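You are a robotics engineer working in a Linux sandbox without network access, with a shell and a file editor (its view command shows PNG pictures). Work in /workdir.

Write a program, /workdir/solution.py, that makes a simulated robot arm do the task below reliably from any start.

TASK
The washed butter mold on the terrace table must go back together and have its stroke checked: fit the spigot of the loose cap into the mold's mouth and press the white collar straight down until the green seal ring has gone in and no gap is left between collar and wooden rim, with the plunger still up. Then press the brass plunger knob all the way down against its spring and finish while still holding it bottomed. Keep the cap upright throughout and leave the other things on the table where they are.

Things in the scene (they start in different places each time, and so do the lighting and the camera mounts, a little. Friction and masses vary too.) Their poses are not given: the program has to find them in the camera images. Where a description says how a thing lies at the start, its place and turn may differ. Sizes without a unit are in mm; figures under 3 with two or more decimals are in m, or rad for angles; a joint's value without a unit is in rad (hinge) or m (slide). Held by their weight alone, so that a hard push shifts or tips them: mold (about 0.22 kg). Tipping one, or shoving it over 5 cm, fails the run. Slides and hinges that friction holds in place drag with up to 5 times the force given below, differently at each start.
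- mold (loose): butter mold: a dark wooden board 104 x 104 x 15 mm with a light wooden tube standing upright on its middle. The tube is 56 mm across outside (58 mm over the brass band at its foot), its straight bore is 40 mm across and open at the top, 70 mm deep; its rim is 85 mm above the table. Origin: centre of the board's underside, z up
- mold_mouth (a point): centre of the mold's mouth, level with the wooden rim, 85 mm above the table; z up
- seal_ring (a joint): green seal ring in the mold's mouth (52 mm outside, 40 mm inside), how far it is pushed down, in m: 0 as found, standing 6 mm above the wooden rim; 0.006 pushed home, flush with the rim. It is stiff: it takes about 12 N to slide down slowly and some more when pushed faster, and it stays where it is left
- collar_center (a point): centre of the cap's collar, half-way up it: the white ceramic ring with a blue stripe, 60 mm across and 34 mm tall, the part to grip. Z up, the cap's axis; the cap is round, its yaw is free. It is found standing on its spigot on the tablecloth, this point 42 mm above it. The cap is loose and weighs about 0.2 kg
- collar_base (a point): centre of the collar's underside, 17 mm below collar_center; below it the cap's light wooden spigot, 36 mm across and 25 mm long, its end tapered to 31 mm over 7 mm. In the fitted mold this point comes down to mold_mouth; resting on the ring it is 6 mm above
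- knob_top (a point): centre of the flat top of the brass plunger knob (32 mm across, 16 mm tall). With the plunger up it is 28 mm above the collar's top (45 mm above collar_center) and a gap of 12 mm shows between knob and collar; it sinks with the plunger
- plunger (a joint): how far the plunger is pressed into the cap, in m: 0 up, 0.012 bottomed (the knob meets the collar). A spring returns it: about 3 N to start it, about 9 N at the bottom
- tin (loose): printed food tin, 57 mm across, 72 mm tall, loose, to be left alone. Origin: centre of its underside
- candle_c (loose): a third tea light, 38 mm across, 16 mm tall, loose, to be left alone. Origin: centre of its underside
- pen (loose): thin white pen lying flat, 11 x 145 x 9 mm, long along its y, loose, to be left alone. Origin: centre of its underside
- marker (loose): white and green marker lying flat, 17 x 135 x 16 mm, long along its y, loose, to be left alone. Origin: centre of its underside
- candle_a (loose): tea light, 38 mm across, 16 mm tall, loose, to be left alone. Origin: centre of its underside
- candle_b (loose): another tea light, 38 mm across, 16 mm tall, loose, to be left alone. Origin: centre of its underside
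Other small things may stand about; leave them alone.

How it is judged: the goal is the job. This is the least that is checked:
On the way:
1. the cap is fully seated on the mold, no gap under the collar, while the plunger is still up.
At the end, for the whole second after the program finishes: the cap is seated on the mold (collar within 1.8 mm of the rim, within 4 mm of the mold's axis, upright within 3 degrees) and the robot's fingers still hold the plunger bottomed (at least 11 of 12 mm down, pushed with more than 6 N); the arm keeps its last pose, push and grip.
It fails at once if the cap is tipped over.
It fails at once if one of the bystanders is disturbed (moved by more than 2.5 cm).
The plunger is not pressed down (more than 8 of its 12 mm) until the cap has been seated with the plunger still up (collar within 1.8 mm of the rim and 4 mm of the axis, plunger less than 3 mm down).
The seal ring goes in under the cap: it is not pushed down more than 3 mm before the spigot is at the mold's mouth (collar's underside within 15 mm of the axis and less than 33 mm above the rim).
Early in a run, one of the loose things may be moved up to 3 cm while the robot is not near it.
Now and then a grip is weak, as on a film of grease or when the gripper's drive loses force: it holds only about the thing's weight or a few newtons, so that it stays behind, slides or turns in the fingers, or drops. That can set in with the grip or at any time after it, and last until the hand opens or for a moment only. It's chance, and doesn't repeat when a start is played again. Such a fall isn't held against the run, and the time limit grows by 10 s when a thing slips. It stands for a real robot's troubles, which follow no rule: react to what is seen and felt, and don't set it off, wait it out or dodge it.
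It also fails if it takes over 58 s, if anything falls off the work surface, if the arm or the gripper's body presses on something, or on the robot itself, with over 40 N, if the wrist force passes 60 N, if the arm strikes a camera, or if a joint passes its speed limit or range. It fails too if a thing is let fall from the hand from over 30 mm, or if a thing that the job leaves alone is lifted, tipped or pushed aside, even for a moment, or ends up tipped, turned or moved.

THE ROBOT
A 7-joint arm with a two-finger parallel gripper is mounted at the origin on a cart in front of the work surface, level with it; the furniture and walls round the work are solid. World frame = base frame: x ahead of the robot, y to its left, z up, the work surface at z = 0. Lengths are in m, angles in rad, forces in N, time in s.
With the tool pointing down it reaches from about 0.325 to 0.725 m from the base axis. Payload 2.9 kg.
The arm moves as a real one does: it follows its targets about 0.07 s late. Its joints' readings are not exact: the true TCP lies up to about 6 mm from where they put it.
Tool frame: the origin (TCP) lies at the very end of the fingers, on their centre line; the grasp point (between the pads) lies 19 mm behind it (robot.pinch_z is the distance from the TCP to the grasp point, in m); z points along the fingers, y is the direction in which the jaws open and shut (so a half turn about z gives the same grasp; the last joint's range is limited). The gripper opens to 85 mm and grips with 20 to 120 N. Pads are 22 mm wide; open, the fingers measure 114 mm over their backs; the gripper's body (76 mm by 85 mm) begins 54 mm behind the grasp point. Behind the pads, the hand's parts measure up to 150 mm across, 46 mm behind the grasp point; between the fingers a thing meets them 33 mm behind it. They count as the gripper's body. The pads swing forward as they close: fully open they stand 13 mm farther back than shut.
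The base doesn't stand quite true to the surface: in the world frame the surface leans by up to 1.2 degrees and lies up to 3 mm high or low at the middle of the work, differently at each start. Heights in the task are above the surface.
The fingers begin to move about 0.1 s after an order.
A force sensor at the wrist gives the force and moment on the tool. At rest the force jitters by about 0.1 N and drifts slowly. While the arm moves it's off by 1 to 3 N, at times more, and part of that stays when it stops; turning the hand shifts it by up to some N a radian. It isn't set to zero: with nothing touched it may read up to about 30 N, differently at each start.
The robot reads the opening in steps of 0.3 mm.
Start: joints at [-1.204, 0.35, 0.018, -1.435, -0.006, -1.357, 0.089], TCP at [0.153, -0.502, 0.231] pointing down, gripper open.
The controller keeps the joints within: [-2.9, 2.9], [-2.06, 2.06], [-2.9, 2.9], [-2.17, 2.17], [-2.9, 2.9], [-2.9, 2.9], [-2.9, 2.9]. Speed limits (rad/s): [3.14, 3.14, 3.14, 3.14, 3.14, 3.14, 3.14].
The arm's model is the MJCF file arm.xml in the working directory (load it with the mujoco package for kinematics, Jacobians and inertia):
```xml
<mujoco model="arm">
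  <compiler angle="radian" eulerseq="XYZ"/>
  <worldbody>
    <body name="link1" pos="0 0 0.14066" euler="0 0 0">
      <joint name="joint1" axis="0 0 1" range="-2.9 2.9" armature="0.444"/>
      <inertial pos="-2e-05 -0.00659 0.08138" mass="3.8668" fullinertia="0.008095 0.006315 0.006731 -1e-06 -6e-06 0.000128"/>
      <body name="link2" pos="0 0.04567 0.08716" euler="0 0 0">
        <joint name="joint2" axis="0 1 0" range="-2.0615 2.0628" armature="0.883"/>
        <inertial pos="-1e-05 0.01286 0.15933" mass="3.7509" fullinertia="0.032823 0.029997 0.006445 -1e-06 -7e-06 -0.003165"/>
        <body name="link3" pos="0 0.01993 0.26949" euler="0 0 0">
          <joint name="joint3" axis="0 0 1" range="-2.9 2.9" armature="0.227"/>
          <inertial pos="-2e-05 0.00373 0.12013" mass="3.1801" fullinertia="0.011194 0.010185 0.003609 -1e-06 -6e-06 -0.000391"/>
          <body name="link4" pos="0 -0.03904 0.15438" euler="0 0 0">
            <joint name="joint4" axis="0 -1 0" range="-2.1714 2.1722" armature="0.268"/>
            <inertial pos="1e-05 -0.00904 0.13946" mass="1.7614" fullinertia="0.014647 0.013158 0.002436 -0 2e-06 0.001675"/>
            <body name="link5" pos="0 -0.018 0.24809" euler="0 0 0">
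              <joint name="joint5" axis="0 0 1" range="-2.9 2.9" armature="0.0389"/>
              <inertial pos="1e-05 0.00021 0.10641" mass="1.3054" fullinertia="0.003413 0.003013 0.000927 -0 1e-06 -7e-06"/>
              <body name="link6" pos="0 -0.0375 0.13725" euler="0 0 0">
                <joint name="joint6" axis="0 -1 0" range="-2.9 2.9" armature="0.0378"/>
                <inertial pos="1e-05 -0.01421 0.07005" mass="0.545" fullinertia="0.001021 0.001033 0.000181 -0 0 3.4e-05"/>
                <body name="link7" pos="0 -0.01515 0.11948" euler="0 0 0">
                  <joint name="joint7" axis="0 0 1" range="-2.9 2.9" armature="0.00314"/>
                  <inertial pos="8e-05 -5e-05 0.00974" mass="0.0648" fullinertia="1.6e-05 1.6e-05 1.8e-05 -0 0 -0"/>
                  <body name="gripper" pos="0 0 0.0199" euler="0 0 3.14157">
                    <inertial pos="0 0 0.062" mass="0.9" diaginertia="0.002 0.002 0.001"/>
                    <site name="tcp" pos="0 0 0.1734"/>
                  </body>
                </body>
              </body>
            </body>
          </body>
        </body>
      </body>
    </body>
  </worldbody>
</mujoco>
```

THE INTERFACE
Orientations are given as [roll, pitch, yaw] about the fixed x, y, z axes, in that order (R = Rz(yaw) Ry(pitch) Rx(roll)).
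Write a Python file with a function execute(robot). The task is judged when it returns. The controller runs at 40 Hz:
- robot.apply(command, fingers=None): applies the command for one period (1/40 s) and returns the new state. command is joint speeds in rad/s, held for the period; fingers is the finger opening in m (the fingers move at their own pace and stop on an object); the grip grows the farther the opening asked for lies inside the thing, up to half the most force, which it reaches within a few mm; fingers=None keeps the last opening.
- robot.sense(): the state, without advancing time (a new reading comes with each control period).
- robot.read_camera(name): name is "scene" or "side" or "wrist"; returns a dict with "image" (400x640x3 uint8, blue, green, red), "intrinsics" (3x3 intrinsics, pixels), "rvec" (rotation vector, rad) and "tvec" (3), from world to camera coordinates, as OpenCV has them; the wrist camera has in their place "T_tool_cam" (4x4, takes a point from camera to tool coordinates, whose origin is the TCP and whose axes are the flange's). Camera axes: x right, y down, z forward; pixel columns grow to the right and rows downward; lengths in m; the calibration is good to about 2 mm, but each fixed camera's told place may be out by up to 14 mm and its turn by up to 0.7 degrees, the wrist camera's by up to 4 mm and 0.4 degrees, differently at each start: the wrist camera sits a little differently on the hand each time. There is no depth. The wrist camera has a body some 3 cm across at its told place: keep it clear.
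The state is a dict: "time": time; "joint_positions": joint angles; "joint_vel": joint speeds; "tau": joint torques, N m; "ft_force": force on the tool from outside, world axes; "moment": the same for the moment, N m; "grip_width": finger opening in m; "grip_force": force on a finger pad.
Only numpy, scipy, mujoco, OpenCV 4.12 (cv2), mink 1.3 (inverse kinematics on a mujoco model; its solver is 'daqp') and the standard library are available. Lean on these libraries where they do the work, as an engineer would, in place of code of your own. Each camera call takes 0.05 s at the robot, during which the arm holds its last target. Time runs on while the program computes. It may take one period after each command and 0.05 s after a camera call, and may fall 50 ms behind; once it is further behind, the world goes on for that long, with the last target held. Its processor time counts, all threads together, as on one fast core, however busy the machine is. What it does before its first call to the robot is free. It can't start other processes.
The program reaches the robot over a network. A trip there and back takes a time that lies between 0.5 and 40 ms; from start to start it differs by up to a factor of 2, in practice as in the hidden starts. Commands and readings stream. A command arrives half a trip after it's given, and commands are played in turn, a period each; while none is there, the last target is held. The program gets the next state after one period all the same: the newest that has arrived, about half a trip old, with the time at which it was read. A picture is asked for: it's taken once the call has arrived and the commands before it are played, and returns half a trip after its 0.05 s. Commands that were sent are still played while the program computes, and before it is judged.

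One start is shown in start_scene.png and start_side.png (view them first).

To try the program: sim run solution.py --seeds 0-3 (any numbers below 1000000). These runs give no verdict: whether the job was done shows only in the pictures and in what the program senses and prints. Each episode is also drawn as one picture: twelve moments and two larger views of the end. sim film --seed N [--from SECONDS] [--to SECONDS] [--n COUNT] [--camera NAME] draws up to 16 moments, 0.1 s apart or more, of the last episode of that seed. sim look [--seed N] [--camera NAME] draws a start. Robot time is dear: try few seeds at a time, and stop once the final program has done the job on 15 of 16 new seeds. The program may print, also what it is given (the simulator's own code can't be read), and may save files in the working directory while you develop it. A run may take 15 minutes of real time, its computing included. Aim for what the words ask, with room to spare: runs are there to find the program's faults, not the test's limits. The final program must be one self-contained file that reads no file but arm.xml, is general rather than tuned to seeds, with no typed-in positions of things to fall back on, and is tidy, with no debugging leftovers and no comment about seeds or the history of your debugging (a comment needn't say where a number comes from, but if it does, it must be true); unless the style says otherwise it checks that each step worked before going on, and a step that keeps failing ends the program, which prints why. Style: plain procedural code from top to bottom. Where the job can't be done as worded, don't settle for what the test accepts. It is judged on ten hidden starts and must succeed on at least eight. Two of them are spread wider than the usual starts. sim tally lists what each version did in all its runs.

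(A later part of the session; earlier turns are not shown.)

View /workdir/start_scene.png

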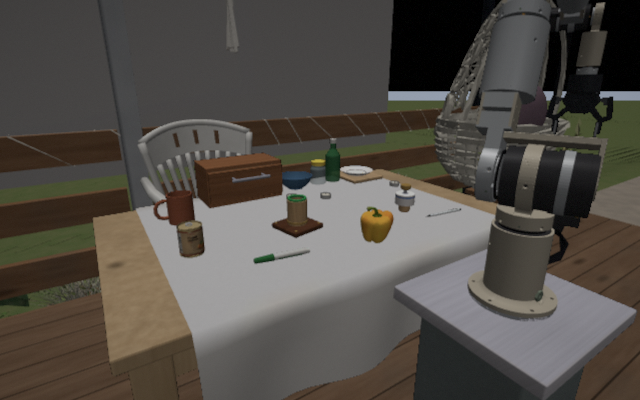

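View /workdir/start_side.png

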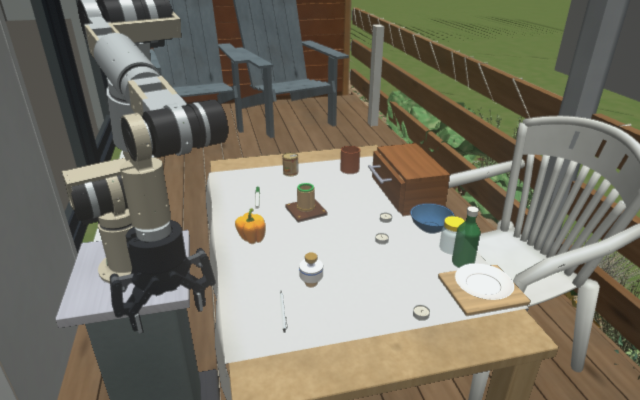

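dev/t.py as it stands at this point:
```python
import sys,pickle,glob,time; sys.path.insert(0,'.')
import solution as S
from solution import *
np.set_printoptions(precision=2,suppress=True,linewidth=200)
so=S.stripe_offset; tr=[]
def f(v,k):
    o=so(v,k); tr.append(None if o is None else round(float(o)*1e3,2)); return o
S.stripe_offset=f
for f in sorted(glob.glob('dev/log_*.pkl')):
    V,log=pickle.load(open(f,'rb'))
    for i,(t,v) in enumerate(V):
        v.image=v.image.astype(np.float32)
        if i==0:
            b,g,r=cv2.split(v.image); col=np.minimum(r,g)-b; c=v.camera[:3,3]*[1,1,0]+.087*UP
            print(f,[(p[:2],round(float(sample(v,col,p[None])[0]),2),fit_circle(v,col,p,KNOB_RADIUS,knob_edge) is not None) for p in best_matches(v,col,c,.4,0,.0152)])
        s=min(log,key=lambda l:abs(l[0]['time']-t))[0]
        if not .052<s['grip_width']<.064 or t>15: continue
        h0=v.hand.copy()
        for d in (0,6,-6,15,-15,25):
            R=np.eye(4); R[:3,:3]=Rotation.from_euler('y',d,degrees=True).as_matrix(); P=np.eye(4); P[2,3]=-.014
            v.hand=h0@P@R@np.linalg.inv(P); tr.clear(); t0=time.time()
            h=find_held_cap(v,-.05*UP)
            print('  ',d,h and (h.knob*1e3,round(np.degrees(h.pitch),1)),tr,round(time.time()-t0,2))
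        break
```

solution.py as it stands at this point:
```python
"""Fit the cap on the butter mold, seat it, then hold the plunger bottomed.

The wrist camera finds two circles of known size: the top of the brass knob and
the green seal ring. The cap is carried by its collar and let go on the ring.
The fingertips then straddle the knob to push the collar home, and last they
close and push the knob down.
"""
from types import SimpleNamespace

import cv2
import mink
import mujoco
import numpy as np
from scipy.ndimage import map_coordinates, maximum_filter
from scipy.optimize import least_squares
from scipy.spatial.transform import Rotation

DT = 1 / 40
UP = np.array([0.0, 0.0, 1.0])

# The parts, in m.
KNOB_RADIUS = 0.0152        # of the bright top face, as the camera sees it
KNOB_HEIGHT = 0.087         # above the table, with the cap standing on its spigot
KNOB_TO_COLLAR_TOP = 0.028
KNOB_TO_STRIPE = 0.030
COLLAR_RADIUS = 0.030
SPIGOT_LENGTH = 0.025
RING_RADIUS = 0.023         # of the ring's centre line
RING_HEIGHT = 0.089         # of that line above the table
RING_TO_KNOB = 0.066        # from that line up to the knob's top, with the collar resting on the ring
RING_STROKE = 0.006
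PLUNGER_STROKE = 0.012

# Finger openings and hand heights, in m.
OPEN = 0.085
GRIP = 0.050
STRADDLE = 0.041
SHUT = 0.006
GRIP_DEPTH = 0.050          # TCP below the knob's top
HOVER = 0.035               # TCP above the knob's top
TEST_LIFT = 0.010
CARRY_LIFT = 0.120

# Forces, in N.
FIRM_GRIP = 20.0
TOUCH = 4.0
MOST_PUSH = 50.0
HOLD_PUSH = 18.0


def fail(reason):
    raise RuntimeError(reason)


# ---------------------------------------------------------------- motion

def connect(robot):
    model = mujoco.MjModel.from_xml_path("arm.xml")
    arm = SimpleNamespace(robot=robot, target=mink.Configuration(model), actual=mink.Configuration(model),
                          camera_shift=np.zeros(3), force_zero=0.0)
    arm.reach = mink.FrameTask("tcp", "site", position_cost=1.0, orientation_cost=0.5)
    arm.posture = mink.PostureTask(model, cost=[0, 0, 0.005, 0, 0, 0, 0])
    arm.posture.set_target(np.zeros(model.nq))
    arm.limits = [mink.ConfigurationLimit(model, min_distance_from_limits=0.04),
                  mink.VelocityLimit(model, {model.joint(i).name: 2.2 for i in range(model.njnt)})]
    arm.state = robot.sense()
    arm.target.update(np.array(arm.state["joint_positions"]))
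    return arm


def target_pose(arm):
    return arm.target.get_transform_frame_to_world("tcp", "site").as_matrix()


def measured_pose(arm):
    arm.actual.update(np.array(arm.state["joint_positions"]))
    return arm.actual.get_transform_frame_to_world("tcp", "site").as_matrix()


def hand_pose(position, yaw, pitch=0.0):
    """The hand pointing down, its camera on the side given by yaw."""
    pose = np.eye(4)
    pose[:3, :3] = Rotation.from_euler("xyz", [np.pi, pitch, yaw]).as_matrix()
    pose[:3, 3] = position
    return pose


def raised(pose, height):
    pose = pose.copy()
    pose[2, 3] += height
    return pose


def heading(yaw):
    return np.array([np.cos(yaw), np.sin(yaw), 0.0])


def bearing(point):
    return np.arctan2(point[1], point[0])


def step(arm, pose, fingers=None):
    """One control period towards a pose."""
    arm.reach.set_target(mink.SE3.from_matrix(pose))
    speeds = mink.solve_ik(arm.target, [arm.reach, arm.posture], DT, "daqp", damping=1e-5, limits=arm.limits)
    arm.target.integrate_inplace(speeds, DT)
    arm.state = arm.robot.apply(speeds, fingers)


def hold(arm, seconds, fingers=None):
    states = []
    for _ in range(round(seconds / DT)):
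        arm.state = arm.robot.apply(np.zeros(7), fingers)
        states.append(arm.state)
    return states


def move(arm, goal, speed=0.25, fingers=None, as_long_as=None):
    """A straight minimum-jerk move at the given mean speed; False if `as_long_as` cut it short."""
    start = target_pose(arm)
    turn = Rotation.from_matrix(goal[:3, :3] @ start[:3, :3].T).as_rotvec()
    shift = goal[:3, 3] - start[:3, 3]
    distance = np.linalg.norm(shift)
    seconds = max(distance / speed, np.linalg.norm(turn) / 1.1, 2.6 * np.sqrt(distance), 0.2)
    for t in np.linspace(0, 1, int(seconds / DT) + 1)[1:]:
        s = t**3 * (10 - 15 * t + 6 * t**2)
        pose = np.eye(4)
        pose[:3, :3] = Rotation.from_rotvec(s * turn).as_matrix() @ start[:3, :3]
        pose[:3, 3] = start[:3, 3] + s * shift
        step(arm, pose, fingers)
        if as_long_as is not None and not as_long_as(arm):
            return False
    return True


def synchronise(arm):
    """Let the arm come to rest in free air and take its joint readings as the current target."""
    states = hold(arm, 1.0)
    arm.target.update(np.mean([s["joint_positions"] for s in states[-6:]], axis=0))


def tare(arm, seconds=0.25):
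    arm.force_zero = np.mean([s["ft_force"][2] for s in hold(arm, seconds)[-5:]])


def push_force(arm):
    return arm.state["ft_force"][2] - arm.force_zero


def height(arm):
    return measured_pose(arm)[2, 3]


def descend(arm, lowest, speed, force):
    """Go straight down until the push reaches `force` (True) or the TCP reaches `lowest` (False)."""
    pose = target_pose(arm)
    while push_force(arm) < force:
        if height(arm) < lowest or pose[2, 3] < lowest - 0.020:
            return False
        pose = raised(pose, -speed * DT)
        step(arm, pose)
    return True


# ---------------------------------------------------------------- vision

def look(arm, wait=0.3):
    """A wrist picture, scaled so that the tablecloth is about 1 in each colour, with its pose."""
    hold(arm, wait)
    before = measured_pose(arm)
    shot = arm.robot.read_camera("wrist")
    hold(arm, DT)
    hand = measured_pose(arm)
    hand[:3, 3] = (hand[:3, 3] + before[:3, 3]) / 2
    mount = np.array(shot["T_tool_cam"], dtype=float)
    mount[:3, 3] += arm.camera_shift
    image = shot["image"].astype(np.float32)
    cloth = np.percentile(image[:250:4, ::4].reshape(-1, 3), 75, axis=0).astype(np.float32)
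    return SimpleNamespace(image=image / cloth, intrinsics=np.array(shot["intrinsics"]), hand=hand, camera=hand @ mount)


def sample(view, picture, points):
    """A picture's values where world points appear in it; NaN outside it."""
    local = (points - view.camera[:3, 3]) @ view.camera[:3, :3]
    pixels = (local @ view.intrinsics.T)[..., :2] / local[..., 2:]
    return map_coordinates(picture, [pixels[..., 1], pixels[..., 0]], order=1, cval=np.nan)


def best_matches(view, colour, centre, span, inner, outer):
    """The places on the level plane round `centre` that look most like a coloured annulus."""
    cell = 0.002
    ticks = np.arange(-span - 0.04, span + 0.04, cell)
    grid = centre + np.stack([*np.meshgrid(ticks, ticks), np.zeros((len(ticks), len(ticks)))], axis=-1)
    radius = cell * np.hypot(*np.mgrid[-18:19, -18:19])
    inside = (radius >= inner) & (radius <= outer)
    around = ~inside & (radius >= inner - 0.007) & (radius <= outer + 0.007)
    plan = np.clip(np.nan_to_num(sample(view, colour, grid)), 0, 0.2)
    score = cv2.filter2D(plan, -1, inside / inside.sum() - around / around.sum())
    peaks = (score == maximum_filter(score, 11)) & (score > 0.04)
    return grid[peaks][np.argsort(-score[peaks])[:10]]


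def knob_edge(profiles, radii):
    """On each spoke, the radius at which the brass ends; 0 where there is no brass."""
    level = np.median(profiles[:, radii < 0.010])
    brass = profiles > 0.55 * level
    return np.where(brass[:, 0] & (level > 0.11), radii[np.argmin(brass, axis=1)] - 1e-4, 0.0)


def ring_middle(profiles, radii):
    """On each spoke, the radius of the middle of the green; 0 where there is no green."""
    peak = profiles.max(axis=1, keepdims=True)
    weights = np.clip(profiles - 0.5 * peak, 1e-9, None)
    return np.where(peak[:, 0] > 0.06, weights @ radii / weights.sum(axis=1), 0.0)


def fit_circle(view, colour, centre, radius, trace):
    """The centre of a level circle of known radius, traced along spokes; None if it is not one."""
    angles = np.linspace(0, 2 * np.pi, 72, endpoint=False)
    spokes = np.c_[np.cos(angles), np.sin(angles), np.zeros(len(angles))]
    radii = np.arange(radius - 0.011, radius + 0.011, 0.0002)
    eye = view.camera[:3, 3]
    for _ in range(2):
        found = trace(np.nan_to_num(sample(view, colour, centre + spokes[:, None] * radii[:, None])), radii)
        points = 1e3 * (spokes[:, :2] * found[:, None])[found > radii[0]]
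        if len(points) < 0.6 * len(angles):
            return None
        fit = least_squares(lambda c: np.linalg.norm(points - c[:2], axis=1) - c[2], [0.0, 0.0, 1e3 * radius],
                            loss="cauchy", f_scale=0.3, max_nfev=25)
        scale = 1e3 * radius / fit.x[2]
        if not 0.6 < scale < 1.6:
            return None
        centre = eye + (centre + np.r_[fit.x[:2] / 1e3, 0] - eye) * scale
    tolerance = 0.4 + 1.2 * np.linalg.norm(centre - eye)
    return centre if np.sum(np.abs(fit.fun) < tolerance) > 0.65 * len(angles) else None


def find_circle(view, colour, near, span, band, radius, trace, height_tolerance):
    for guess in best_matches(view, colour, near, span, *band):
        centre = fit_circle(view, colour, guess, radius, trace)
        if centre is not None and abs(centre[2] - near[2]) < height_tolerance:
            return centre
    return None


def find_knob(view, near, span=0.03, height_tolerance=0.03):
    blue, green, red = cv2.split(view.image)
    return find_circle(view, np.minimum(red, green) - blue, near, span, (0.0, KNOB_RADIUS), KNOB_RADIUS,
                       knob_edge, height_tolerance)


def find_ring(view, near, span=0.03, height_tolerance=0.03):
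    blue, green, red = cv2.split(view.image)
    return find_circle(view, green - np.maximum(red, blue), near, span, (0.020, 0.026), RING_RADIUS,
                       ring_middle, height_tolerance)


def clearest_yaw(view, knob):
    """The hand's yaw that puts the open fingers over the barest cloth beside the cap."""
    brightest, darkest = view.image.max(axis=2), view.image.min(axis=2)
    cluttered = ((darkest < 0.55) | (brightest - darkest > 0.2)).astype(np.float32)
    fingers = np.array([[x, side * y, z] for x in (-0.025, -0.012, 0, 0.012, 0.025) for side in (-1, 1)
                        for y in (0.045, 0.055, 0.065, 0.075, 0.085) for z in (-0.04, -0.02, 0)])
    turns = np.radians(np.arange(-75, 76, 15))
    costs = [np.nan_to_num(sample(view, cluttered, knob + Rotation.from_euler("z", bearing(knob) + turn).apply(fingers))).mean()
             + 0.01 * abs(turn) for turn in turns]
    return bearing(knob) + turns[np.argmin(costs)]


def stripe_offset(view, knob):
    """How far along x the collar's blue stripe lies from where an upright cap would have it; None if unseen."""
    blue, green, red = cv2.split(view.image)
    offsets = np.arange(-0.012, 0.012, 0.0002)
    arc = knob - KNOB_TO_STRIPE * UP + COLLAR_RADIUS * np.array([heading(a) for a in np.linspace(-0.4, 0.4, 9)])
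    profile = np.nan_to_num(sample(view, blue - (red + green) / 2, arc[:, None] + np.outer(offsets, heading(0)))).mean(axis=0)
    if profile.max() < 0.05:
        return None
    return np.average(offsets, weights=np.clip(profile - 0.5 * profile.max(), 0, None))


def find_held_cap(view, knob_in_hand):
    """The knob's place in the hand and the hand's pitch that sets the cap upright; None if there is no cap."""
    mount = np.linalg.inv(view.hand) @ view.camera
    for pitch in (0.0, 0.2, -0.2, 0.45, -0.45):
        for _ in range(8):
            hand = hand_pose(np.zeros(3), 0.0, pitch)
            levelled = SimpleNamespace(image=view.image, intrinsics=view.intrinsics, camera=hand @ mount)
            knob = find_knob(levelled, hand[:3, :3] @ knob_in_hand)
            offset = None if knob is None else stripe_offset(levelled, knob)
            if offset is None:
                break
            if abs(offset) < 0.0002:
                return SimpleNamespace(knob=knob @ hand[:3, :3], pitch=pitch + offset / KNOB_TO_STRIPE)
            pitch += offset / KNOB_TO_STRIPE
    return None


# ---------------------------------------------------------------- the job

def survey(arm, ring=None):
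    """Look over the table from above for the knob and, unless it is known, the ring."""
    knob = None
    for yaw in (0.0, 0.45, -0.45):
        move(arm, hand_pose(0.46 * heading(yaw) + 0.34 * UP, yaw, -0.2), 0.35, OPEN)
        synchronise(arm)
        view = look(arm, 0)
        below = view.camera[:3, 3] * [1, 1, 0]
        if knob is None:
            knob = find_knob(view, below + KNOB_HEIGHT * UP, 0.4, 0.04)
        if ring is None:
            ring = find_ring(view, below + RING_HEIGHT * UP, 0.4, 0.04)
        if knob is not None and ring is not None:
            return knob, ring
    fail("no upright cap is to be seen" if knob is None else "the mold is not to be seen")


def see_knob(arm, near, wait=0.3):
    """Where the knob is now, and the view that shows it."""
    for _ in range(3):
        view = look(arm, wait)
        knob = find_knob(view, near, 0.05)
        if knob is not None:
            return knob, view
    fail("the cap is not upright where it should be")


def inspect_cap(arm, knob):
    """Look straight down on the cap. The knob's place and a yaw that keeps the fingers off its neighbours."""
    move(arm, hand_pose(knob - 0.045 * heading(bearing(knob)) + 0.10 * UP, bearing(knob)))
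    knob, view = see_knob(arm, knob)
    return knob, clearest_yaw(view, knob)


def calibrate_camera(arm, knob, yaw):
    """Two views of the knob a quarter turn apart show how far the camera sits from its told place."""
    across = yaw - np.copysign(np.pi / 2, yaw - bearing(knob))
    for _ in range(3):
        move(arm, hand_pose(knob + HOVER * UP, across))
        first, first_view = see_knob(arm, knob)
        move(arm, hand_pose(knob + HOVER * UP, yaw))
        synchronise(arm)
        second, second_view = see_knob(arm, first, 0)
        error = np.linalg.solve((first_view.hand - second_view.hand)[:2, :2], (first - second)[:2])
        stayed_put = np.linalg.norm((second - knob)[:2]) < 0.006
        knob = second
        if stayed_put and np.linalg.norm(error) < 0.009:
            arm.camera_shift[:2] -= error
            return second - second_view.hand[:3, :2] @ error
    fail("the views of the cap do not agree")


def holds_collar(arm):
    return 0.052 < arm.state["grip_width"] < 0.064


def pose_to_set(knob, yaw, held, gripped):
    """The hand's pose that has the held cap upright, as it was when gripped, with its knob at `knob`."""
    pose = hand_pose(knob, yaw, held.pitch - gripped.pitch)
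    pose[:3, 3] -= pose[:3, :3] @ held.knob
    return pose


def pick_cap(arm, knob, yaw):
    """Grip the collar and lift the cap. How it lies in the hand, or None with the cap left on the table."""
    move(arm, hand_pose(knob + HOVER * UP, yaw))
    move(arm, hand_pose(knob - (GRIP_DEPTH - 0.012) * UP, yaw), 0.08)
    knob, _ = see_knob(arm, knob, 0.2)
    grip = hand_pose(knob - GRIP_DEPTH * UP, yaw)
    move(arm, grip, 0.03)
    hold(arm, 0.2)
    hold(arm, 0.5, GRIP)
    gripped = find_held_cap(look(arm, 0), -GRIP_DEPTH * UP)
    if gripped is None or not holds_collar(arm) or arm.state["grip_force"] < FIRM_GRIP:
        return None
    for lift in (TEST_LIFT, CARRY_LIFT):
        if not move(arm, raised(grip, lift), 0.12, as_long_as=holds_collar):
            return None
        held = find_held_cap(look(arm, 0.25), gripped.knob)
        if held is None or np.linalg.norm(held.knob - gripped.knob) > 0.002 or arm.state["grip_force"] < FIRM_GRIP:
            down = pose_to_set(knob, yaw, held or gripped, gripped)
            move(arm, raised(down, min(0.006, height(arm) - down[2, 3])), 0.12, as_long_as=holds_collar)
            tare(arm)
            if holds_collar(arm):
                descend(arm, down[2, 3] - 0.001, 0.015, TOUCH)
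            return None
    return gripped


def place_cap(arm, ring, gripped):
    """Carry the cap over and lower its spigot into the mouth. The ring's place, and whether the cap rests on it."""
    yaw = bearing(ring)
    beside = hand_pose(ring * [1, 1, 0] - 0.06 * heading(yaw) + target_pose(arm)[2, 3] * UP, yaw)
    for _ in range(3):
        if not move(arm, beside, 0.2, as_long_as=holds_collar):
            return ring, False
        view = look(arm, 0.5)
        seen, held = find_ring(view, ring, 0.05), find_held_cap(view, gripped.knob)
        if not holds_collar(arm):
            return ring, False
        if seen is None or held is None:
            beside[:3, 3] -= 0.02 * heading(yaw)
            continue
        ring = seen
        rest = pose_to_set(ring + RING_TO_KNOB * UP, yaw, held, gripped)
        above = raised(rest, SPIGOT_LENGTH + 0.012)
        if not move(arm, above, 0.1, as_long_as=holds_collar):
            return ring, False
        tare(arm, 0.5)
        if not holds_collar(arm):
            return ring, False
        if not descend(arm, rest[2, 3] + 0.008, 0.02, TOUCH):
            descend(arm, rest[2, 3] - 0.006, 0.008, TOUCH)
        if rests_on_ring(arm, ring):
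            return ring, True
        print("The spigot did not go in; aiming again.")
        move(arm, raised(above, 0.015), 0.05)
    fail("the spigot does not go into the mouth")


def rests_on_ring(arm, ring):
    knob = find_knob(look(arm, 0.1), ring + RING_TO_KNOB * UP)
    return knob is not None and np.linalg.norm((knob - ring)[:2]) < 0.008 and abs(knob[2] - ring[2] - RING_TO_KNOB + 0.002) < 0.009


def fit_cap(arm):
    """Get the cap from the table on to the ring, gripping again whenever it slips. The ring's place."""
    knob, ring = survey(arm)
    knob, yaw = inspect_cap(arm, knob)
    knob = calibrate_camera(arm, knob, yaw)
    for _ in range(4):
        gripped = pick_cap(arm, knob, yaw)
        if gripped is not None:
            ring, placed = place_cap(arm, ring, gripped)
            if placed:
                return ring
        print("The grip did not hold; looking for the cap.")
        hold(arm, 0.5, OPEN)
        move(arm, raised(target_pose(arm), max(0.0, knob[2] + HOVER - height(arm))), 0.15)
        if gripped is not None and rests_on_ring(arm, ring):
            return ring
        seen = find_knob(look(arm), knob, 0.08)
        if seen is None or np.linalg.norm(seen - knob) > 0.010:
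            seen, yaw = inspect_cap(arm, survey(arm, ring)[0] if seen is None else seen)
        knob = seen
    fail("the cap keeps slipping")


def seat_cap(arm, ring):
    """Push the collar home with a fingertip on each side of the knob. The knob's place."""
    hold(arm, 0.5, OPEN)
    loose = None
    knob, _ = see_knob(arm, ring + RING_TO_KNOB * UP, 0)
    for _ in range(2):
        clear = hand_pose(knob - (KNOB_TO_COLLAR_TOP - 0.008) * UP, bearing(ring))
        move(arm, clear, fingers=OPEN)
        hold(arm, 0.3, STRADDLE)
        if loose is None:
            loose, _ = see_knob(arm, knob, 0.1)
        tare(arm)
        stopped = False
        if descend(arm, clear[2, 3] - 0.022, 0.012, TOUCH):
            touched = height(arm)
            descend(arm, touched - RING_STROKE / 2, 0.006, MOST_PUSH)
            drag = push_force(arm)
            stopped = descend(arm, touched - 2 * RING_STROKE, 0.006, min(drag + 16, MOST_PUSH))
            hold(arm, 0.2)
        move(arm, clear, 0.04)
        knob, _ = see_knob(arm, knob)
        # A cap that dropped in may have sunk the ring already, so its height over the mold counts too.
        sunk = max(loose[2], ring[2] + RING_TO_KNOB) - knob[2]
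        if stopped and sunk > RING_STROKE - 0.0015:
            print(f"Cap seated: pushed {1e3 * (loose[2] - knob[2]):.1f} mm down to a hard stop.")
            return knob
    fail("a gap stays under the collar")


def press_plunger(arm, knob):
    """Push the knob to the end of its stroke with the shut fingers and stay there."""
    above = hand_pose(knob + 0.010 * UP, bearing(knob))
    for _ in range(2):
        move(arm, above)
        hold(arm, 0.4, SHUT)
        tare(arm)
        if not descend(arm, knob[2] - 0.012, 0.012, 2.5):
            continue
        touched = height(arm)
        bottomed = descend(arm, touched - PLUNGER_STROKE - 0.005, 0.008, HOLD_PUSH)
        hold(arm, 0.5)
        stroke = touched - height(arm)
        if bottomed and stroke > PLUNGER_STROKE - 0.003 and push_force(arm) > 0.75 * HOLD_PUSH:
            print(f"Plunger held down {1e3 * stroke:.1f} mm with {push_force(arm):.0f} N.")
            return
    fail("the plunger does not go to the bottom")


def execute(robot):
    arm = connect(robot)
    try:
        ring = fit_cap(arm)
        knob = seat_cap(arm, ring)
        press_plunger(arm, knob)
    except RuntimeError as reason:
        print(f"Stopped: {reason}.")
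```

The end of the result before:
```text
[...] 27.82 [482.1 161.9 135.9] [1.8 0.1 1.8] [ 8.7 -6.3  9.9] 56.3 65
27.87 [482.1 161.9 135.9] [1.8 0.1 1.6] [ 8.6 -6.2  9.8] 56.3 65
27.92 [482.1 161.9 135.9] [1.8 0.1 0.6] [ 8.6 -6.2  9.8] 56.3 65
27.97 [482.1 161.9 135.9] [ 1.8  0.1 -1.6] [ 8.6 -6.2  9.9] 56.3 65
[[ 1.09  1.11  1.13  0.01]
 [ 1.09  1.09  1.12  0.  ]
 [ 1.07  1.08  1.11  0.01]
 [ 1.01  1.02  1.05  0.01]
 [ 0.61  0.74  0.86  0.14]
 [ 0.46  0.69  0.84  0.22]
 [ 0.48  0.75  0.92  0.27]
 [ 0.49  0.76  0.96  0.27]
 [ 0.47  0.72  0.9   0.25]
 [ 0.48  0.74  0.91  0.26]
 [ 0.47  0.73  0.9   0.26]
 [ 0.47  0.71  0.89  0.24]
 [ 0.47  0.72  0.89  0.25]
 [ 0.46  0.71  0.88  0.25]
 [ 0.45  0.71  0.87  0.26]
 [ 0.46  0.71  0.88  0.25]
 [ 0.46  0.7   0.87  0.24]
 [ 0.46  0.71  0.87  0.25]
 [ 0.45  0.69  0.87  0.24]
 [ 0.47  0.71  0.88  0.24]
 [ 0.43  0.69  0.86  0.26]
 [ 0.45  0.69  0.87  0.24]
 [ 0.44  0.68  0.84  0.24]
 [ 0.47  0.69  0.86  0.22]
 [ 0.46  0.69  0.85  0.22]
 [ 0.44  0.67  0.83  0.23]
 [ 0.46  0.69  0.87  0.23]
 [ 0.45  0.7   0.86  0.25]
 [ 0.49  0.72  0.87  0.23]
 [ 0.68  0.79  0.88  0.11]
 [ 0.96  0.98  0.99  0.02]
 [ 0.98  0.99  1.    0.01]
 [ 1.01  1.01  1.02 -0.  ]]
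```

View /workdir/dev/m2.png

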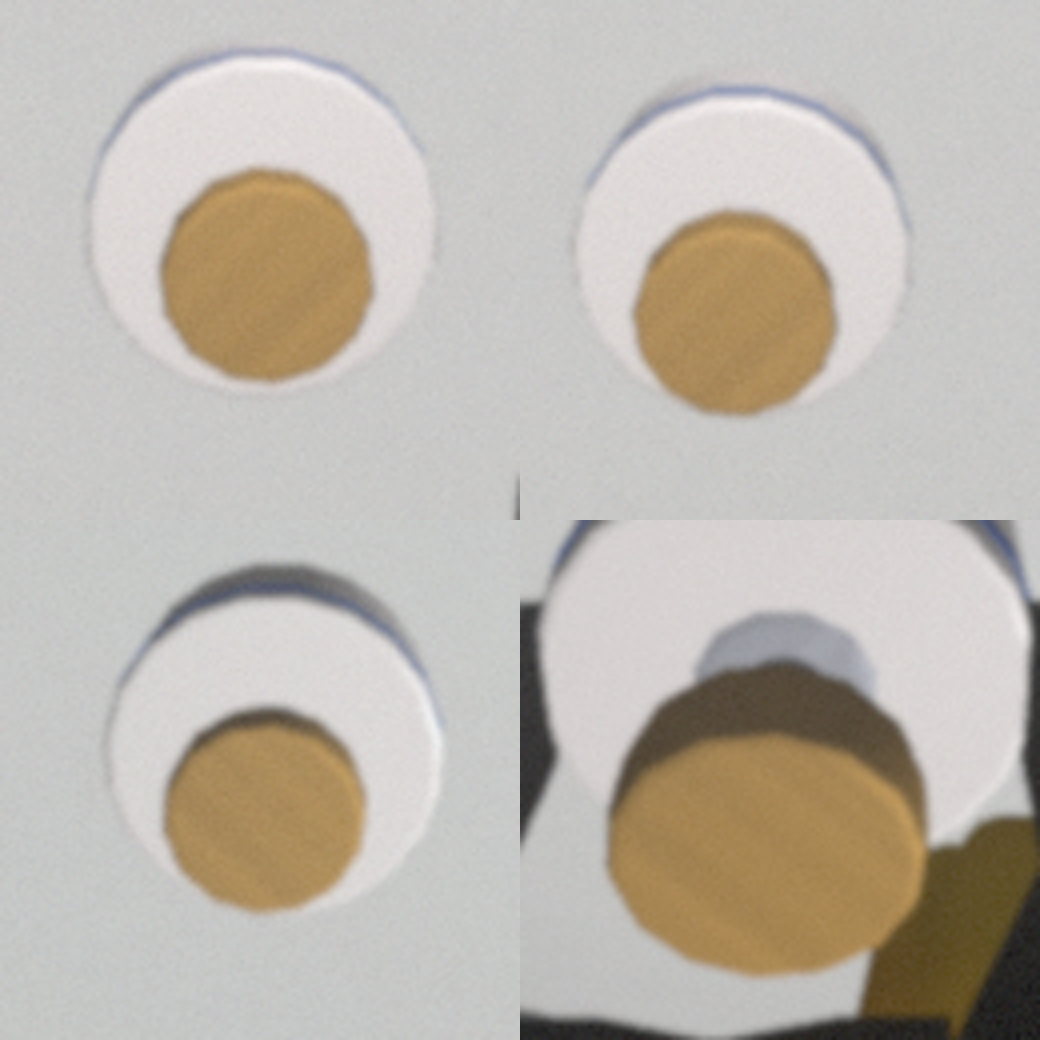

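```bash
cd /workdir; cat > dev/t.py <<'E'
import sys,pickle,glob,time; sys.path.insert(0,'.')
from solution import *
np.set_printoptions(precision=1,suppress=True,linewidth=200)
V,log=pickle.load(open('dev/log_359119.pkl','rb'))
for t,v in V: v.image=v.image.astype(np.float32)
for t,v in V[1:11]:
    k=find_knob(v,np.array([.4,-.11,.087]),.05); print(round(t,1),k*1e3,(np.linalg.inv(v.hand)@v.camera)[:3,3]*1e3)
ring=find_ring(V[11][1],np.array([.48,.16,.089]),.05); print(ring*1e3, find_ring(V[0][1],ring,.05)*1e3,find_ring(V[13][1],ring,.05)*1e3)
out=[]
for i in (11,12):
    v=V[i][1]; h=find_held_cap(v,-.05*UP); kw=v.hand[:3,3]+v.hand[:3,:3]@h.knob
    R=v.hand[:3,:3]@hand_pose([0,0,0],0,h.pitch)[:3,:3].T; print(kw*1e3,R[:,2]*100)
    im=cv2.resize(np.clip(v.image*200,0,255).astype(np.uint8),None,fx=4,fy=4,interpolation=cv2.INTER_CUBIC)
    def draw(c,r,R,col):
        a=np.linspace(0,6.28,60); P=c+r*np.c_[np.cos(a),np.sin(a),0*a]@R.T; l=(P-v.camera[:3,3])@v.camera[:3,:3]; p=(l@v.intrinsics.T)[:,:2]/l[:,2:]
        for q in p: cv2.circle(im,tuple((q*4+1.5).astype(int)),1,col,-1)
    draw(ring,.023,np.eye(3),(0,0,255))
    for d,r in ((0,.0152),(.016,.016),(.028,.03),(.062,.03),(.087,.0155)): draw(kw-d*R[:,2],r,R,(255,0,255))
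    out.append(im[300:1450,900:1600])
cv2.imwrite('dev/m2.png',np.hstack(out))
E
python dev/t.py
```

View /workdir/dev/m2.png

```text
4.9 [422.3 -99.6  84.9] [  72.    11.2 -142.9]
6.7 [ 403.6 -110.    90. ] [  72.    11.2 -142.9]
9.2 [ 404.9 -109.2   88.8] [  72.    11.2 -142.9]
11.1 [ 403.3 -110.4   90.8] [  72.    11.2 -142.9]
13.6 [ 405.  -109.4   88.8] [  72.    11.2 -142.9]
15.0 [ 404.2 -110.    88.8] [  70.5   11.3 -142.9]
16.2 [ 404.3 -110.9   88.1] [  70.5   11.3 -142.9]
17.1 [ 404.5 -111.    88.7] [  70.5   11.3 -142.9]
19.6 [ 404.  -110.2   89.2] [  70.5   11.3 -142.9]
20.2 [ 403.9 -110.2   89. ] [  70.5   11.3 -142.9]
[485.1 162.3  86.6] [485.  167.5  84.1] [485.2 161.4  86.5]
[426.5 143.4 201.1] [-17.7  -5.9  98.2]
[487.4 162.7 177.4] [  1.7   0.6 100. ]
```

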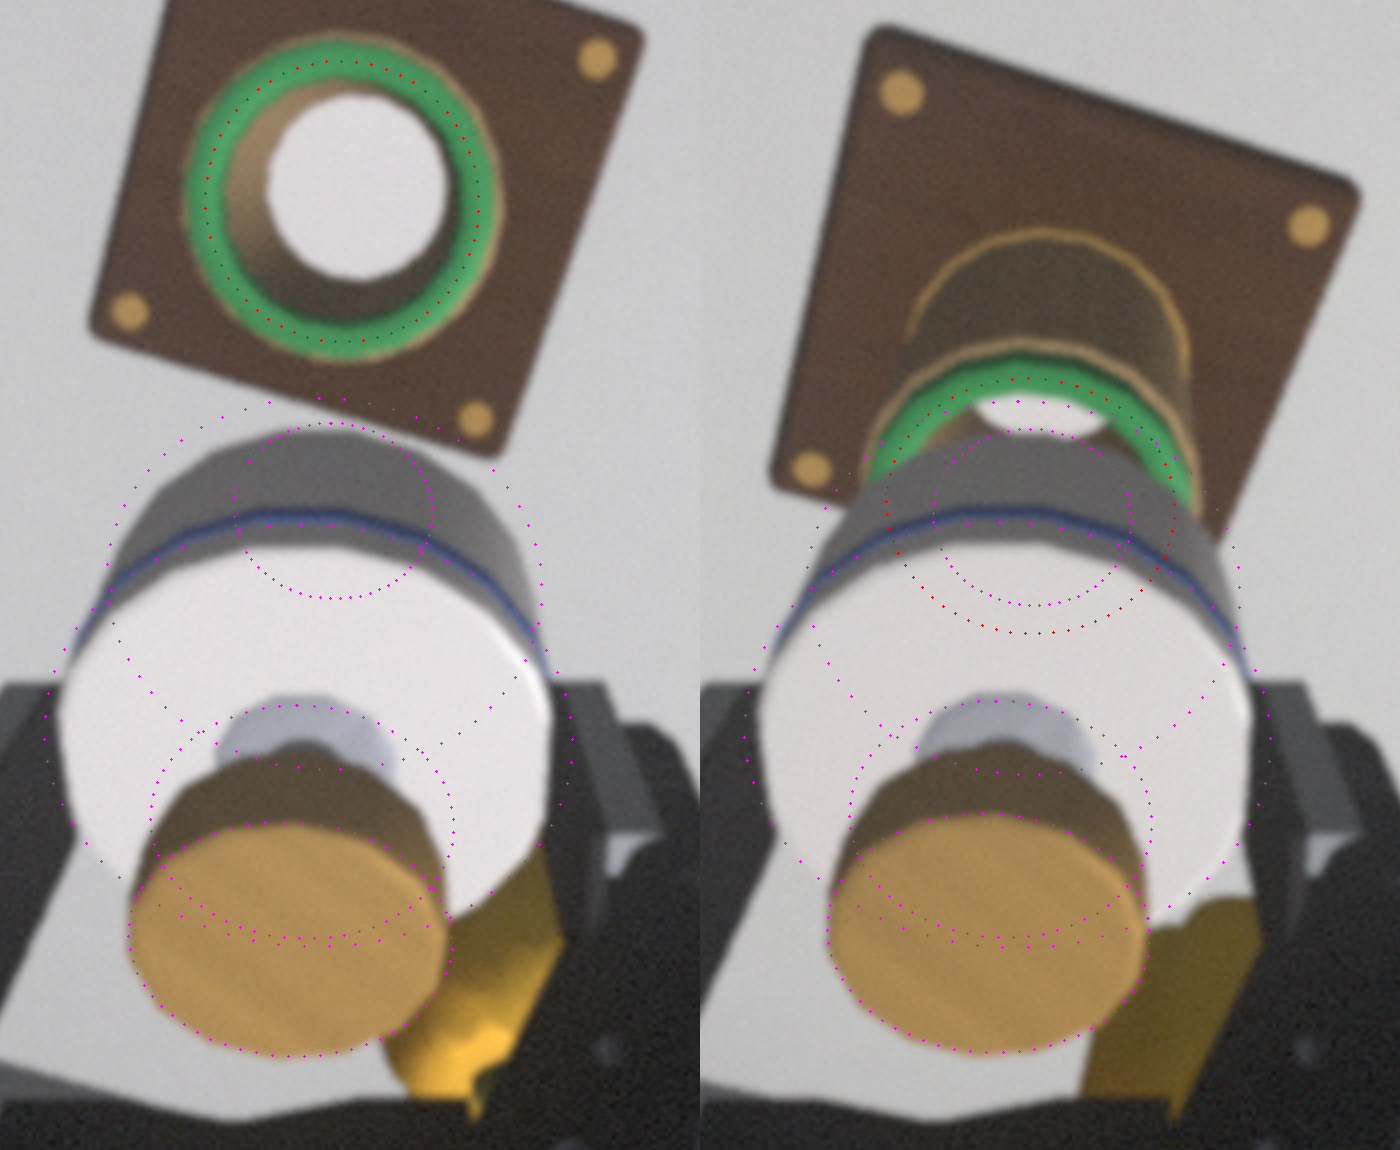

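```bash
cd /workdir; cat > dev/t.py <<'E'
import sys,pickle,glob,time; sys.path.insert(0,'.')
from solution import *
np.set_printoptions(precision=2,suppress=True,linewidth=200)
ST=[];SK=[]
for n,f in enumerate(sorted(glob.glob('dev/log_*.pkl'))):
    V,log=pickle.load(open(f,'rb'))
    for t,v in V: v.image=v.image.astype(np.float32)
    k=find_knob(V[1][1],V[1][1].hand[:3,3]-.1*UP+.045*V[1][1].hand[:3,0],.06)
    for t,v in V[2:]:
        if v.hand[2,3]>.135 or t>19: continue
        kk=find_knob(v,k,.05)
        if kk is None or abs(kk[2]-k[2])>.02 or ('359119' in f and (t<8 or 10<t<12)): continue
        b,g,r=cv2.split(v.image); eye=v.camera[:3,3]; a0=bearing(eye-kk)
        for a in a0+np.linspace(-.7,.7,9):
            rad=np.arange(.024,.036,.0001); P=kk-.034*UP+np.outer(rad,heading(a)); p=np.nan_to_num(sample(v,b-(r+g)/2,P))
            if p.max()>.08:
                w=np.clip(p-.5*p.max(),0,None); ST.append((n,*(eye-kk),*(np.average(P,axis=0,weights=w)-kk)))
            rad=np.arange(.012,.03,.0001); P=kk+np.outer(rad,heading(a)); p=sample(v,b,P); SK.append((n,*(eye-kk),*(P[np.argmax(p>.62)]-kk)))
for D,x0 in ((ST,[.029,.035]),(SK,[.0155,.012])):
    D=np.array(D); N=int(D[:,0].max())+1; e=D[:,1:4]; p=D[:,4:]; i=D[:,0].astype(int)
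    def res(x):
        q=e+(p-e)*((-x[1]-e[:,2])/(p-e)[:,2])[:,None]; tl=x[2:].reshape(N,2)
        return np.r_[1e3*(np.linalg.norm(q[:,:2]-tl[i]*x[1],axis=1)-x[0]),x[2:]*30]
    r=least_squares(res,np.r_[x0,np.zeros(2*N)],loss='soft_l1',f_scale=.2,x_scale=1e-3); print(len(D),r.x[:2]*1e3,np.median(abs(r.fun)),np.degrees(r.x[2:]))
E
python dev/t.py
```

```text
360 [29.38 32.31] 0.10660142872576453 [-2.   -0.56 -0.68 -0.44  0.97 -0.42 -0.82  0.21 -1.55  0.92  0.65 -0.03 -0.46  1.09 -0.02  0.03 -1.18  0.17]
423 [14.32 11.15] 0.1453462064771975 [-1.5   0.28 -0.38  0.07  2.04 -0.24 -0.21  0.19 -0.89 -0.3   1.11  0.72 -0.14  0.84 -0.09  0.35 -1.03  0.01]
```

```bash
cd /workdir; sed -i 's/np.linspace(-.7,.7,9)/np.linspace(-1.15,1.15,15)/' dev/t.py; python dev/t.py; cat > dev/ins.py <<'E'
import sys,pickle,glob; sys.path.insert(0,'.')
import numpy as np
np.set_printoptions(precision=1,suppress=True,linewidth=200)
for f in sys.argv[1:]:
    V,log=pickle.load(open(f,'rb'))
    F=np.array([s['ft_force'] for s,q,z in log]); w=np.array([s['grip_width'] for s,q,z in log]); g=np.array([s['grip_force'] for s,q,z in log])
    i=np.where((g>30)&(w>.052)&(w<.064))[0]; e=i[-1]
    print(f,'min grip',g[i[0]+3:e-2].min().round(),'\n',(F[e-100:e:4]-F[e-100:e-85].mean(0)).T)
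E
python dev/ins.py dev/log_{7647434,1971086,14512824,4252914,13393880,8537076}.pkl
```

```text
521 [29.26 32.86] 0.11408604321523977 [-1.99 -0.76 -0.71 -0.3   0.96 -0.34 -0.82  0.34 -1.79  0.79  0.64 -0.14 -0.48  1.04 -0.08 -0.01 -1.15  0.01]
705 [14.96  9.3 ] 0.23824145128224955 [-1.38  0.1  -0.38  0.3   2.44 -0.12 -0.03  0.34 -0.91  0.13  1.64  1.02  0.18  1.08  0.22  0.4  -1.27  0.19]
dev/log_7647434.pkl min grip 64.0 
 [[ 0.1  0.  -0.3  0.3 -0.  -0.4  0.1 -0.4 -0.5 -0.7  0.5  0.1  0.5  0.6  0.6  0.5  0.3  0.6  0.6  0.6  0.6  0.5  0.3  0.7 -0. ]
 [-0.  -0.1 -0.4  0.  -0.1 -0.2  0.3 -0.1 -0.4 -0.1  0.   0.5  0.2  0.5  0.5  0.3 -0.1  0.   0.3  0.4  0.3  0.3  0.4  0.4  0.3]
 [ 0.1  0.1 -0.2  0.2 -0.2  0.2  0.1 -0.  -0.2 -0.   0.9  0.3  0.1  0.4  0.3  0.2  0.5  0.1  0.4  0.3  0.4  0.4  0.4  1.7  6.7]]
dev/log_1971086.pkl min grip 31.0 
 [[ 0.1 -0.7 -0.   0.2  0.1  0.   0.1 -0.1  0.2  0.   0.1  0.2  0.6  0.2  0.2  0.4  0.   0.5  0.3  0.2  0.3  0.3  0.4  0.9  1.1]
 [-0.3 -0.2  0.1 -0.2  0.  -0.2 -0.2 -0.  -0.5 -0.3 -0.1 -0.2 -0.6  0.1  0.4 -0.4 -0.1 -0.1 -0.3 -0.1 -0.3 -0.1  0.2 -0.1  0. ]
 [ 0.1 -0.1  0.1  0.3 -0.3 -0.  -0.2 -0.1 -0.   0.3 -0.   0.3 -0.1 -0.1  0.1 -0.3 -0.2 -0.3  0.2  0.2 -0.1  0.2  0.9  2.8  4.3]]
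dev/log_14512824.pkl min grip 64.0 
 [[ 0.1  0.5 -0.1 -0.   0.4  0.6  0.5  0.1  0.   0.5  0.4  0.1  0.4  0.2  0.3  0.4  0.   0.4  0.1  0.3  0.2  0.1  0.3  0.  -0.3]
 [-0.1 -0.3  0.4  0.  -0.3 -0.3  0.1  0.1 -0.2 -0.3  0.2  0.  -0.1  0.  -0.2 -0.3 -0.1 -0.3 -0.2 -0.1 -0.1 -0.2 -0.  -0.1  0.1]
 [-0.1 -0.2 -0.   0.1  0.3  0.1 -0.2 -0.1 -0.2 -0.1 -0.3  0.1  0.2  0.  -0.  -0.1  0.2  0.   0.   0.3  0.2  0.1 -0.   2.1  5.7]]
dev/log_4252914.pkl min grip 65.0 
 [[ 0.2  0.1 -0.3 -0.   0.2  0.2 -0.2  0.3  0.3  0.1  0.4  0.3  0.7  0.6  0.5  0.7  0.6  0.6  0.5  0.6  0.6  0.8  0.6  0.5  0.1]
 [ 0.1  0.1 -0.1  0.1  0.2 -0.2 -0.4 -0.1  0.  -0.5 -0.7 -0.4 -0.3 -0.  -0.2 -0.2 -0.1 -0.1 -0.4 -0.2 -0.2 -0.3 -0.1  0.3  0.3]
 [-0.1 -0.1 -0.2  0.3 -0.1  0.2 -0.1  0.2  0.   0.1  0.5 -0.1  0.   0.5  0.1 -0.1  0.3  0.4  0.3  0.2  0.1  0.   0.1  0.9  6. ]]
dev/log_13393880.pkl min grip 64.0 
 [[-0.1 -0.1 -0.3  0.4  0.5 -0.  -0.4 -0.2  0.1 -0.1 -0.3 -0.3  0.2 -0.1  0.1  0.7  0.2  0.3  0.5  0.4  0.7  0.7  0.4  0.7 -0.2]
 [-0.3 -0.1  0.1  0.7 -0.3  0.7 -0.2 -0.2  0.4  0.1  0.  -0.   0.4  0.3  0.5  0.2  0.2  0.2  0.4  0.1  0.3  0.4 -0.   0.3  0.4]
 [-0.1 -0.1 -0.4  0.3  0.3  0.4 -0.2 -0.3  0.4  0.1 -0.2 -0.   0.1  0.2  0.   0.1  0.4 -0.   0.3  0.5  0.2  0.4  0.3  0.4  5.9]]
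dev/log_8537076.pkl min grip 63.0 
 [[-0.  -0.4 -0.6  0.9 -0.   0.5  0.3 -0.   0.3 -0.2 -0.   0.3 -0.3 -0.3  0.2  0.   0.1  0.2 -0.   0.   0.2  0.2  0.2  0.1 -0.1]
 [ 0.1 -0.2  0.4 -0.4  0.1 -0.4 -0.2 -0.4 -0.3 -0.1 -0.4 -0.3 -0.3 -0.3 -0.3 -0.3 -0.7 -0.5 -0.2 -0.5 -0.5 -0.5 -0.4 -0.5 -0.7]
 [-0.3  0.1 -0.  -0.  -0.2 -0.1  0.1 -0.2 -0.1  0.   0.4  0.   0.3  0.1  0.1 -0.  -0.3  0.   0.2  0.1 -0.   0.   0.   2.2  6. ]]
```

```bash
cd /workdir; python - <<'E'
s=open('solution.py').read()
def rep(a,b):
    global s
    assert s.count(a)==1,a
    s=s.replace(a,b)
def between(a,b,new):
    global s
    i=s.index(a); j=s.index(b,i); s=s[:i]+new+s[j:]
rep('''KNOB_TO_STRIPE = 0.030
COLLAR_RADIUS = 0.030
''','''KNOB_TO_STRIPE = 0.033
STRIPE_RADIUS = 0.0293
''')
rep('''KNOB_HEIGHT = 0.087 ''','''KNOB_WALL = 0.009           # height of its side wall, likewise
KNOB_HEIGHT = 0.087 ''')
rep("+ COLLAR_RADIUS *","+ STRIPE_RADIUS *")
between('def fit_circle(','def clearest_yaw','''def outline_misses(circle, points, sweep):
    """How far points lie outside the shape that a circle (x, y, radius) covers when slid along `sweep`."""
    offsets = points - circle[:2]
    along = np.clip(offsets @ sweep / (sweep @ sweep + 1e-9), 0, 1)
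    return np.linalg.norm(offsets - np.outer(along, sweep), axis=1) - circle[2]


def fit_circle(view, colour, centre, radius, trace, walls):
    """The centre of a level circle of known radius, traced along spokes; None if it is not one.

    Sunlight can make the wall under a circle look like its top, so each wall height in `walls` is tried.
    """
    angles = np.linspace(0, 2 * np.pi, 72, endpoint=False)
    spokes = np.c_[np.cos(angles), np.sin(angles), np.zeros(len(angles))]
    radii = np.arange(radius - 0.011, radius + 0.011, 0.0002)
    eye = view.camera[:3, 3]
    for _ in range(2):
        found = trace(np.nan_to_num(sample(view, colour, centre + spokes[:, None] * radii[:, None])), radii)
        points_mm = 1e3 * (spokes[:, :2] * found[:, None])[found > radii[0]]
        if len(points_mm) < 0.6 * len(angles):
            return None
        sight = eye - centre
        fits = [least_squares(outline_misses, [0.0, 0.0, 1e3 * radius], loss="cauchy", f_scale=0.3, max_nfev=25,
                              args=(points_mm, 1e3 * wall * sight[:2] / (sight[2] + wall))) for wall in walls]
        fit = min(fits, key=lambda f: f.cost)
        scale = 1e3 * radius / fit.x[2]
        if not 0.6 < scale < 1.6:
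            return None
        centre = eye + (np.r_[fit.x[:2] / 1e3, 0] - sight) * scale
    tolerance_mm = 0.5 + 1.2 * np.linalg.norm(centre - eye)
    return centre if np.sum(np.abs(fit.fun) < tolerance_mm) > 0.6 * len(angles) else None


def find_knob(view, near, span=0.03):
    blue, green, red = cv2.split(view.image)
    brass = np.minimum(red, green) - blue
    for guess in best_matches(view, brass, near, span, 0.0, KNOB_RADIUS):
        knob = fit_circle(view, brass, guess, KNOB_RADIUS, knob_edge, (0.0, KNOB_WALL))
        if knob is not None and abs(knob[2] - near[2]) < 0.035:
            return knob
    return None


def find_ring(view, near, span):
    blue, green, red = cv2.split(view.image)
    greenness = green - np.maximum(red, blue)
    for guess in best_matches(view, greenness, near, span, RING_RADIUS - 0.003, RING_RADIUS + 0.003):
        ring = fit_circle(view, greenness, guess, RING_RADIUS, ring_middle, (0.0,))
        if ring is not None and abs(ring[2] - near[2]) < 0.035:
            return ring
    return None


''')
s=s.replace("0.4, 0.04)","0.4)")
between('def find_held_cap','# ---------------------------------------------------------------- the job','''def measure_held_cap(view, near, pitch):
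    """The knob's place in the hand and the stripe's offset, taking the cap as upright with the hand at `pitch`."""
    hand = hand_pose(np.zeros(3), 0.0, pitch)
    levelled = SimpleNamespace(image=view.image, intrinsics=view.intrinsics,
                               camera=hand @ np.linalg.inv(view.hand) @ view.camera)
    knob = find_knob(levelled, hand[:3, :3] @ near)
    stripe = None if knob is None else stripe_offset(levelled, knob)
    return None if stripe is None else SimpleNamespace(knob=knob @ hand[:3, :3], stripe=stripe, pitch=pitch)


def find_held_cap(view, gripped):
    """How the cap lies in the hand, given how it lay when gripped upright; None if there is no cap."""
    for pitch in (0.0, 0.2, -0.2, 0.45, -0.45):
        for _ in range(6):
            held = measure_held_cap(view, gripped.knob, pitch)
            if held is None:
                break
            turn = (held.stripe - gripped.stripe) / KNOB_TO_STRIPE
            if abs(turn) < (0.03 if pitch == 0 else 0.005):
                return held
            pitch += turn
    return None


''')
between('def pose_to_set','def pick_cap','''def pose_to_set(knob, yaw, held):
    """The hand's pose that has the held cap upright with its knob at `knob`."""
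    pose = hand_pose(knob, yaw, held.pitch)
    pose[:3, 3] -= pose[:3, :3] @ held.knob
    return pose


''')
rep("gripped = find_held_cap(look(arm, 0), -GRIP_DEPTH * UP)","gripped = measure_held_cap(look(arm, 0), -GRIP_DEPTH * UP, 0.0)")
rep("look(arm, 0.25), gripped.knob)","look(arm, 0.25), gripped)")
rep("held or gripped, gripped)","held or gripped)")
rep("find_held_cap(view, gripped.knob)","find_held_cap(view, gripped)")
rep("rest = pose_to_set(ring + RING_TO_KNOB * UP, yaw, held, gripped)","rest = pose_to_set(ring + RING_TO_KNOB * UP + nudge * heading(yaw), yaw, held)")
rep('''    for _ in range(3):
        if not move(arm, beside''','''    nudge = 0.0
    for _ in range(4):
        if not move(arm, beside''')
rep("SPIGOT_LENGTH + 0.012","SPIGOT_LENGTH + 0.016")
rep('''        if not descend(arm, rest[2, 3] + 0.008, 0.02, TOUCH):''','''        free = arm.state["ft_force"]
        if not descend(arm, rest[2, 3] + 0.008, 0.02, TOUCH):''')
rep('''aiming again.")
''','''aiming again.")
        # The pads centre the cap sideways, so a miss lies along them: follow the taper's push, then try the other way.
        nudge = -nudge if nudge else np.copysign(0.0035, (arm.state["ft_force"] - free) @ heading(yaw))
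''')
rep("raised(above, 0.015)","raised(above, 0.010)")
open('solution.py','w').write(s)
E
cat > dev/t.py <<'E'
import sys,pickle,glob,time; sys.path.insert(0,'.')
from solution import *
np.set_printoptions(precision=1,suppress=True,linewidth=200)
V,log=pickle.load(open('dev/log_359119.pkl','rb'))
for t,v in V: v.image=v.image.astype(np.float32)
for t,v in V[0:11]:
    k=find_knob(v,np.array([.4,-.11,.087]),.05); print(round(t,1),k*1e3)
g=measure_held_cap(V[7][1],-.05*UP,0); print(g)
for t,v in V[11:]:
    h=find_held_cap(v,g); print(h.knob*1e3,np.degrees(h.pitch))
# paint the knob's side wall like its top, as a low sun behind the camera would
for f in sorted(glob.glob('dev/log_*.pkl')):
    V,log=pickle.load(open(f,'rb'))
    for t,v in V: v.image=v.image.astype(np.float32)
    t0=time.time();c=V[0][1].camera[:3,3]*[1,1,0]; print(f,find_knob(V[0][1],c+.087*UP,.4)*1e3,find_ring(V[0][1],c+.089*UP,.4)*1e3,round(time.time()-t0,2))
    for t,v in V:
        s=min(log,key=lambda l:abs(l[0]['time']-t))[0]
        if .052<s['grip_width']<.064: break
    a=measure_held_cap(v,-.05*UP,0); b,g,r=cv2.split(v.image)
    hue=(np.minimum(r,g)-b)/(r+.15); top=np.median(v.image[(np.minimum(r,g)-b)>.17],axis=0)
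    for part in (1,.5):
        m=cv2.morphologyEx((hue>.08).astype(np.uint8),cv2.MORPH_OPEN,np.ones((3,3))).astype(np.float32); m[:200]=0; m[:,int(640 if part==1 else 303):]=0; m=cv2.GaussianBlur(m*(r<top[2]*.95),(0,0),.7)[...,None]
        w=SimpleNamespace(**vars(v)); w.image=(v.image*(1-m)+top*m).astype(np.float32); h=measure_held_cap(w,-.05*UP,0)
        print('   ',a.knob*1e3,round(a.stripe*1e3,2),h and (h.knob*1e3,round(h.stripe*1e3,2)))
cv2.imwrite('dev/m2.png',np.clip(w.image*200,0,255))
E
python dev/t.py 2>&1 | sed 's/np.float64//'
```

```text
[ WARN:0@6.307] global loadsave.cpp:1063 imwrite_ Unsupported depth image for selected encoder is fallbacked to CV_8U.
3.1 [ 417.4 -100.    75.5]
4.9 [422.3 -99.6  84.9]
6.7 [ 404.2 -106.2   81.2]
9.2 [ 404.9 -109.2   88.8]
11.1 [ 405.1 -105.6   81.1]
13.6 [ 405.  -109.4   88.8]
15.0 [ 404.2 -110.    88.8]
16.2 [ 404.3 -110.9   88.1]
17.1 [ 404.5 -111.    88.7]
19.6 [ 404.  -110.2   89.2]
20.2 [ 403.9 -110.2   89. ]
namespace(knob=array([-0.,  0., -0.]), stripe=(0.0003883352940884506), pitch=0)
[ -4.3   0.8 -40.1] 9.257903371052283
[ -3.5   0.8 -40.4] 8.33961884024464
[ -4.5   0.7 -39.9] 9.306731537425245
[ -3.5   0.9 -40.6] 8.729302793793304
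[ -4.4   0.8 -40. ] 9.33628512072503
[ -3.5   0.8 -40.5] 8.633803226057893
dev/log_13006174.pkl [461.2 324.1  96.3] [ 571.2 -184.1   86. ] 0.25
    [  0.3   0.2 -48.8] -1.39 (array([ -4.8,  -0.6, -43.9]), (2.09))
    [  0.3   0.2 -48.8] -1.39 (array([  0.5,   0.2, -49.1]), (-1.52))
dev/log_13393880.pkl [ 631.8 -149.5   81.6] [420.9 177.5  89. ] 0.18
    [  0.   -0.3 -50.1] -0.5 (array([ -4. ,  -0.9, -46.3]), (2.19))
    [  0.   -0.3 -50.1] -0.5 (array([  0.2,  -0.4, -50.2]), (-0.6))
dev/log_14512824.pkl [ 552.1 -185.3   81.7] [609.2 244.2  83. ] 0.19
    [  0.5   0.5 -49.6] 0.51 (array([ -3. ,   0.1, -46.4]), (2.94))
    [  0.5   0.5 -49.6] 0.51 (array([  1.1,   0.5, -50.3]), (0.08))
dev/log_1971086.pkl [ 560.9 -137.1   72.7] [577.9 267.1  84.5] 0.16
    [  0.5   0.1 -49.4] -0.56 (array([ -3.5,  -0.4, -45.4]), (2.19))
    [  0.5   0.1 -49.4] -0.56 (array([  1. ,   0. , -49.9]), (-0.84))
dev/log_2681386.pkl [ 508.9 -171.6   81.6] [527.2 231.3  80.9] 0.16
    [  2.    0.3 -49.2] -1.29 (array([ -2.7,  -0.5, -44.5]), (1.87))
    [  2.    0.3 -49.2] -1.29 (array([ -2.7,  -0.5, -44.5]), (1.9))
dev/log_359119.pkl [ 417.4 -100.1   75.2] [485.  167.5  84.1] 0.17
    [ -0.1   0.6 -49.3] 0.39 (array([ -3.6,   0.1, -46. ]), (2.84))
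    [ -0.1   0.6 -49.3] 0.39 (array([ -4.3,  -0.1, -45.2]), (3.24))
dev/log_4252914.pkl [514.7 125.9  77.7] [ 437.2 -102.4   82.6] 0.18
    [  0.7   1.2 -49.6] -0.38 (array([ -3.7,   0.1, -45.2]), (2.64))
    [  0.7   1.2 -49.6] -0.38 (array([ -3.8,   0.2, -45.1]), (2.7))
dev/log_7647434.pkl [ 508.4 -141.6   75.6] [417.1 223.4  84.8] 0.16
    [  0.3   0.2 -49. ] -0.06 (array([ -3.7,  -0.4, -44.9]), (2.64))
    [  0.3   0.2 -49. ] -0.06 (array([  0.9,   0.2, -49.6]), (-0.47))
dev/log_8537076.pkl [500.  264.6  98.7] [ 446.9 -230.8   77. ] 0.17
    [ -0.1   0.4 -48.8] -0.35 (array([ -4.4,  -0.4, -44.2]), (2.68))
    [ -0.1   0.4 -48.8] -0.35 (array([ -4.5,  -0.4, -44.1]), (2.74))
```

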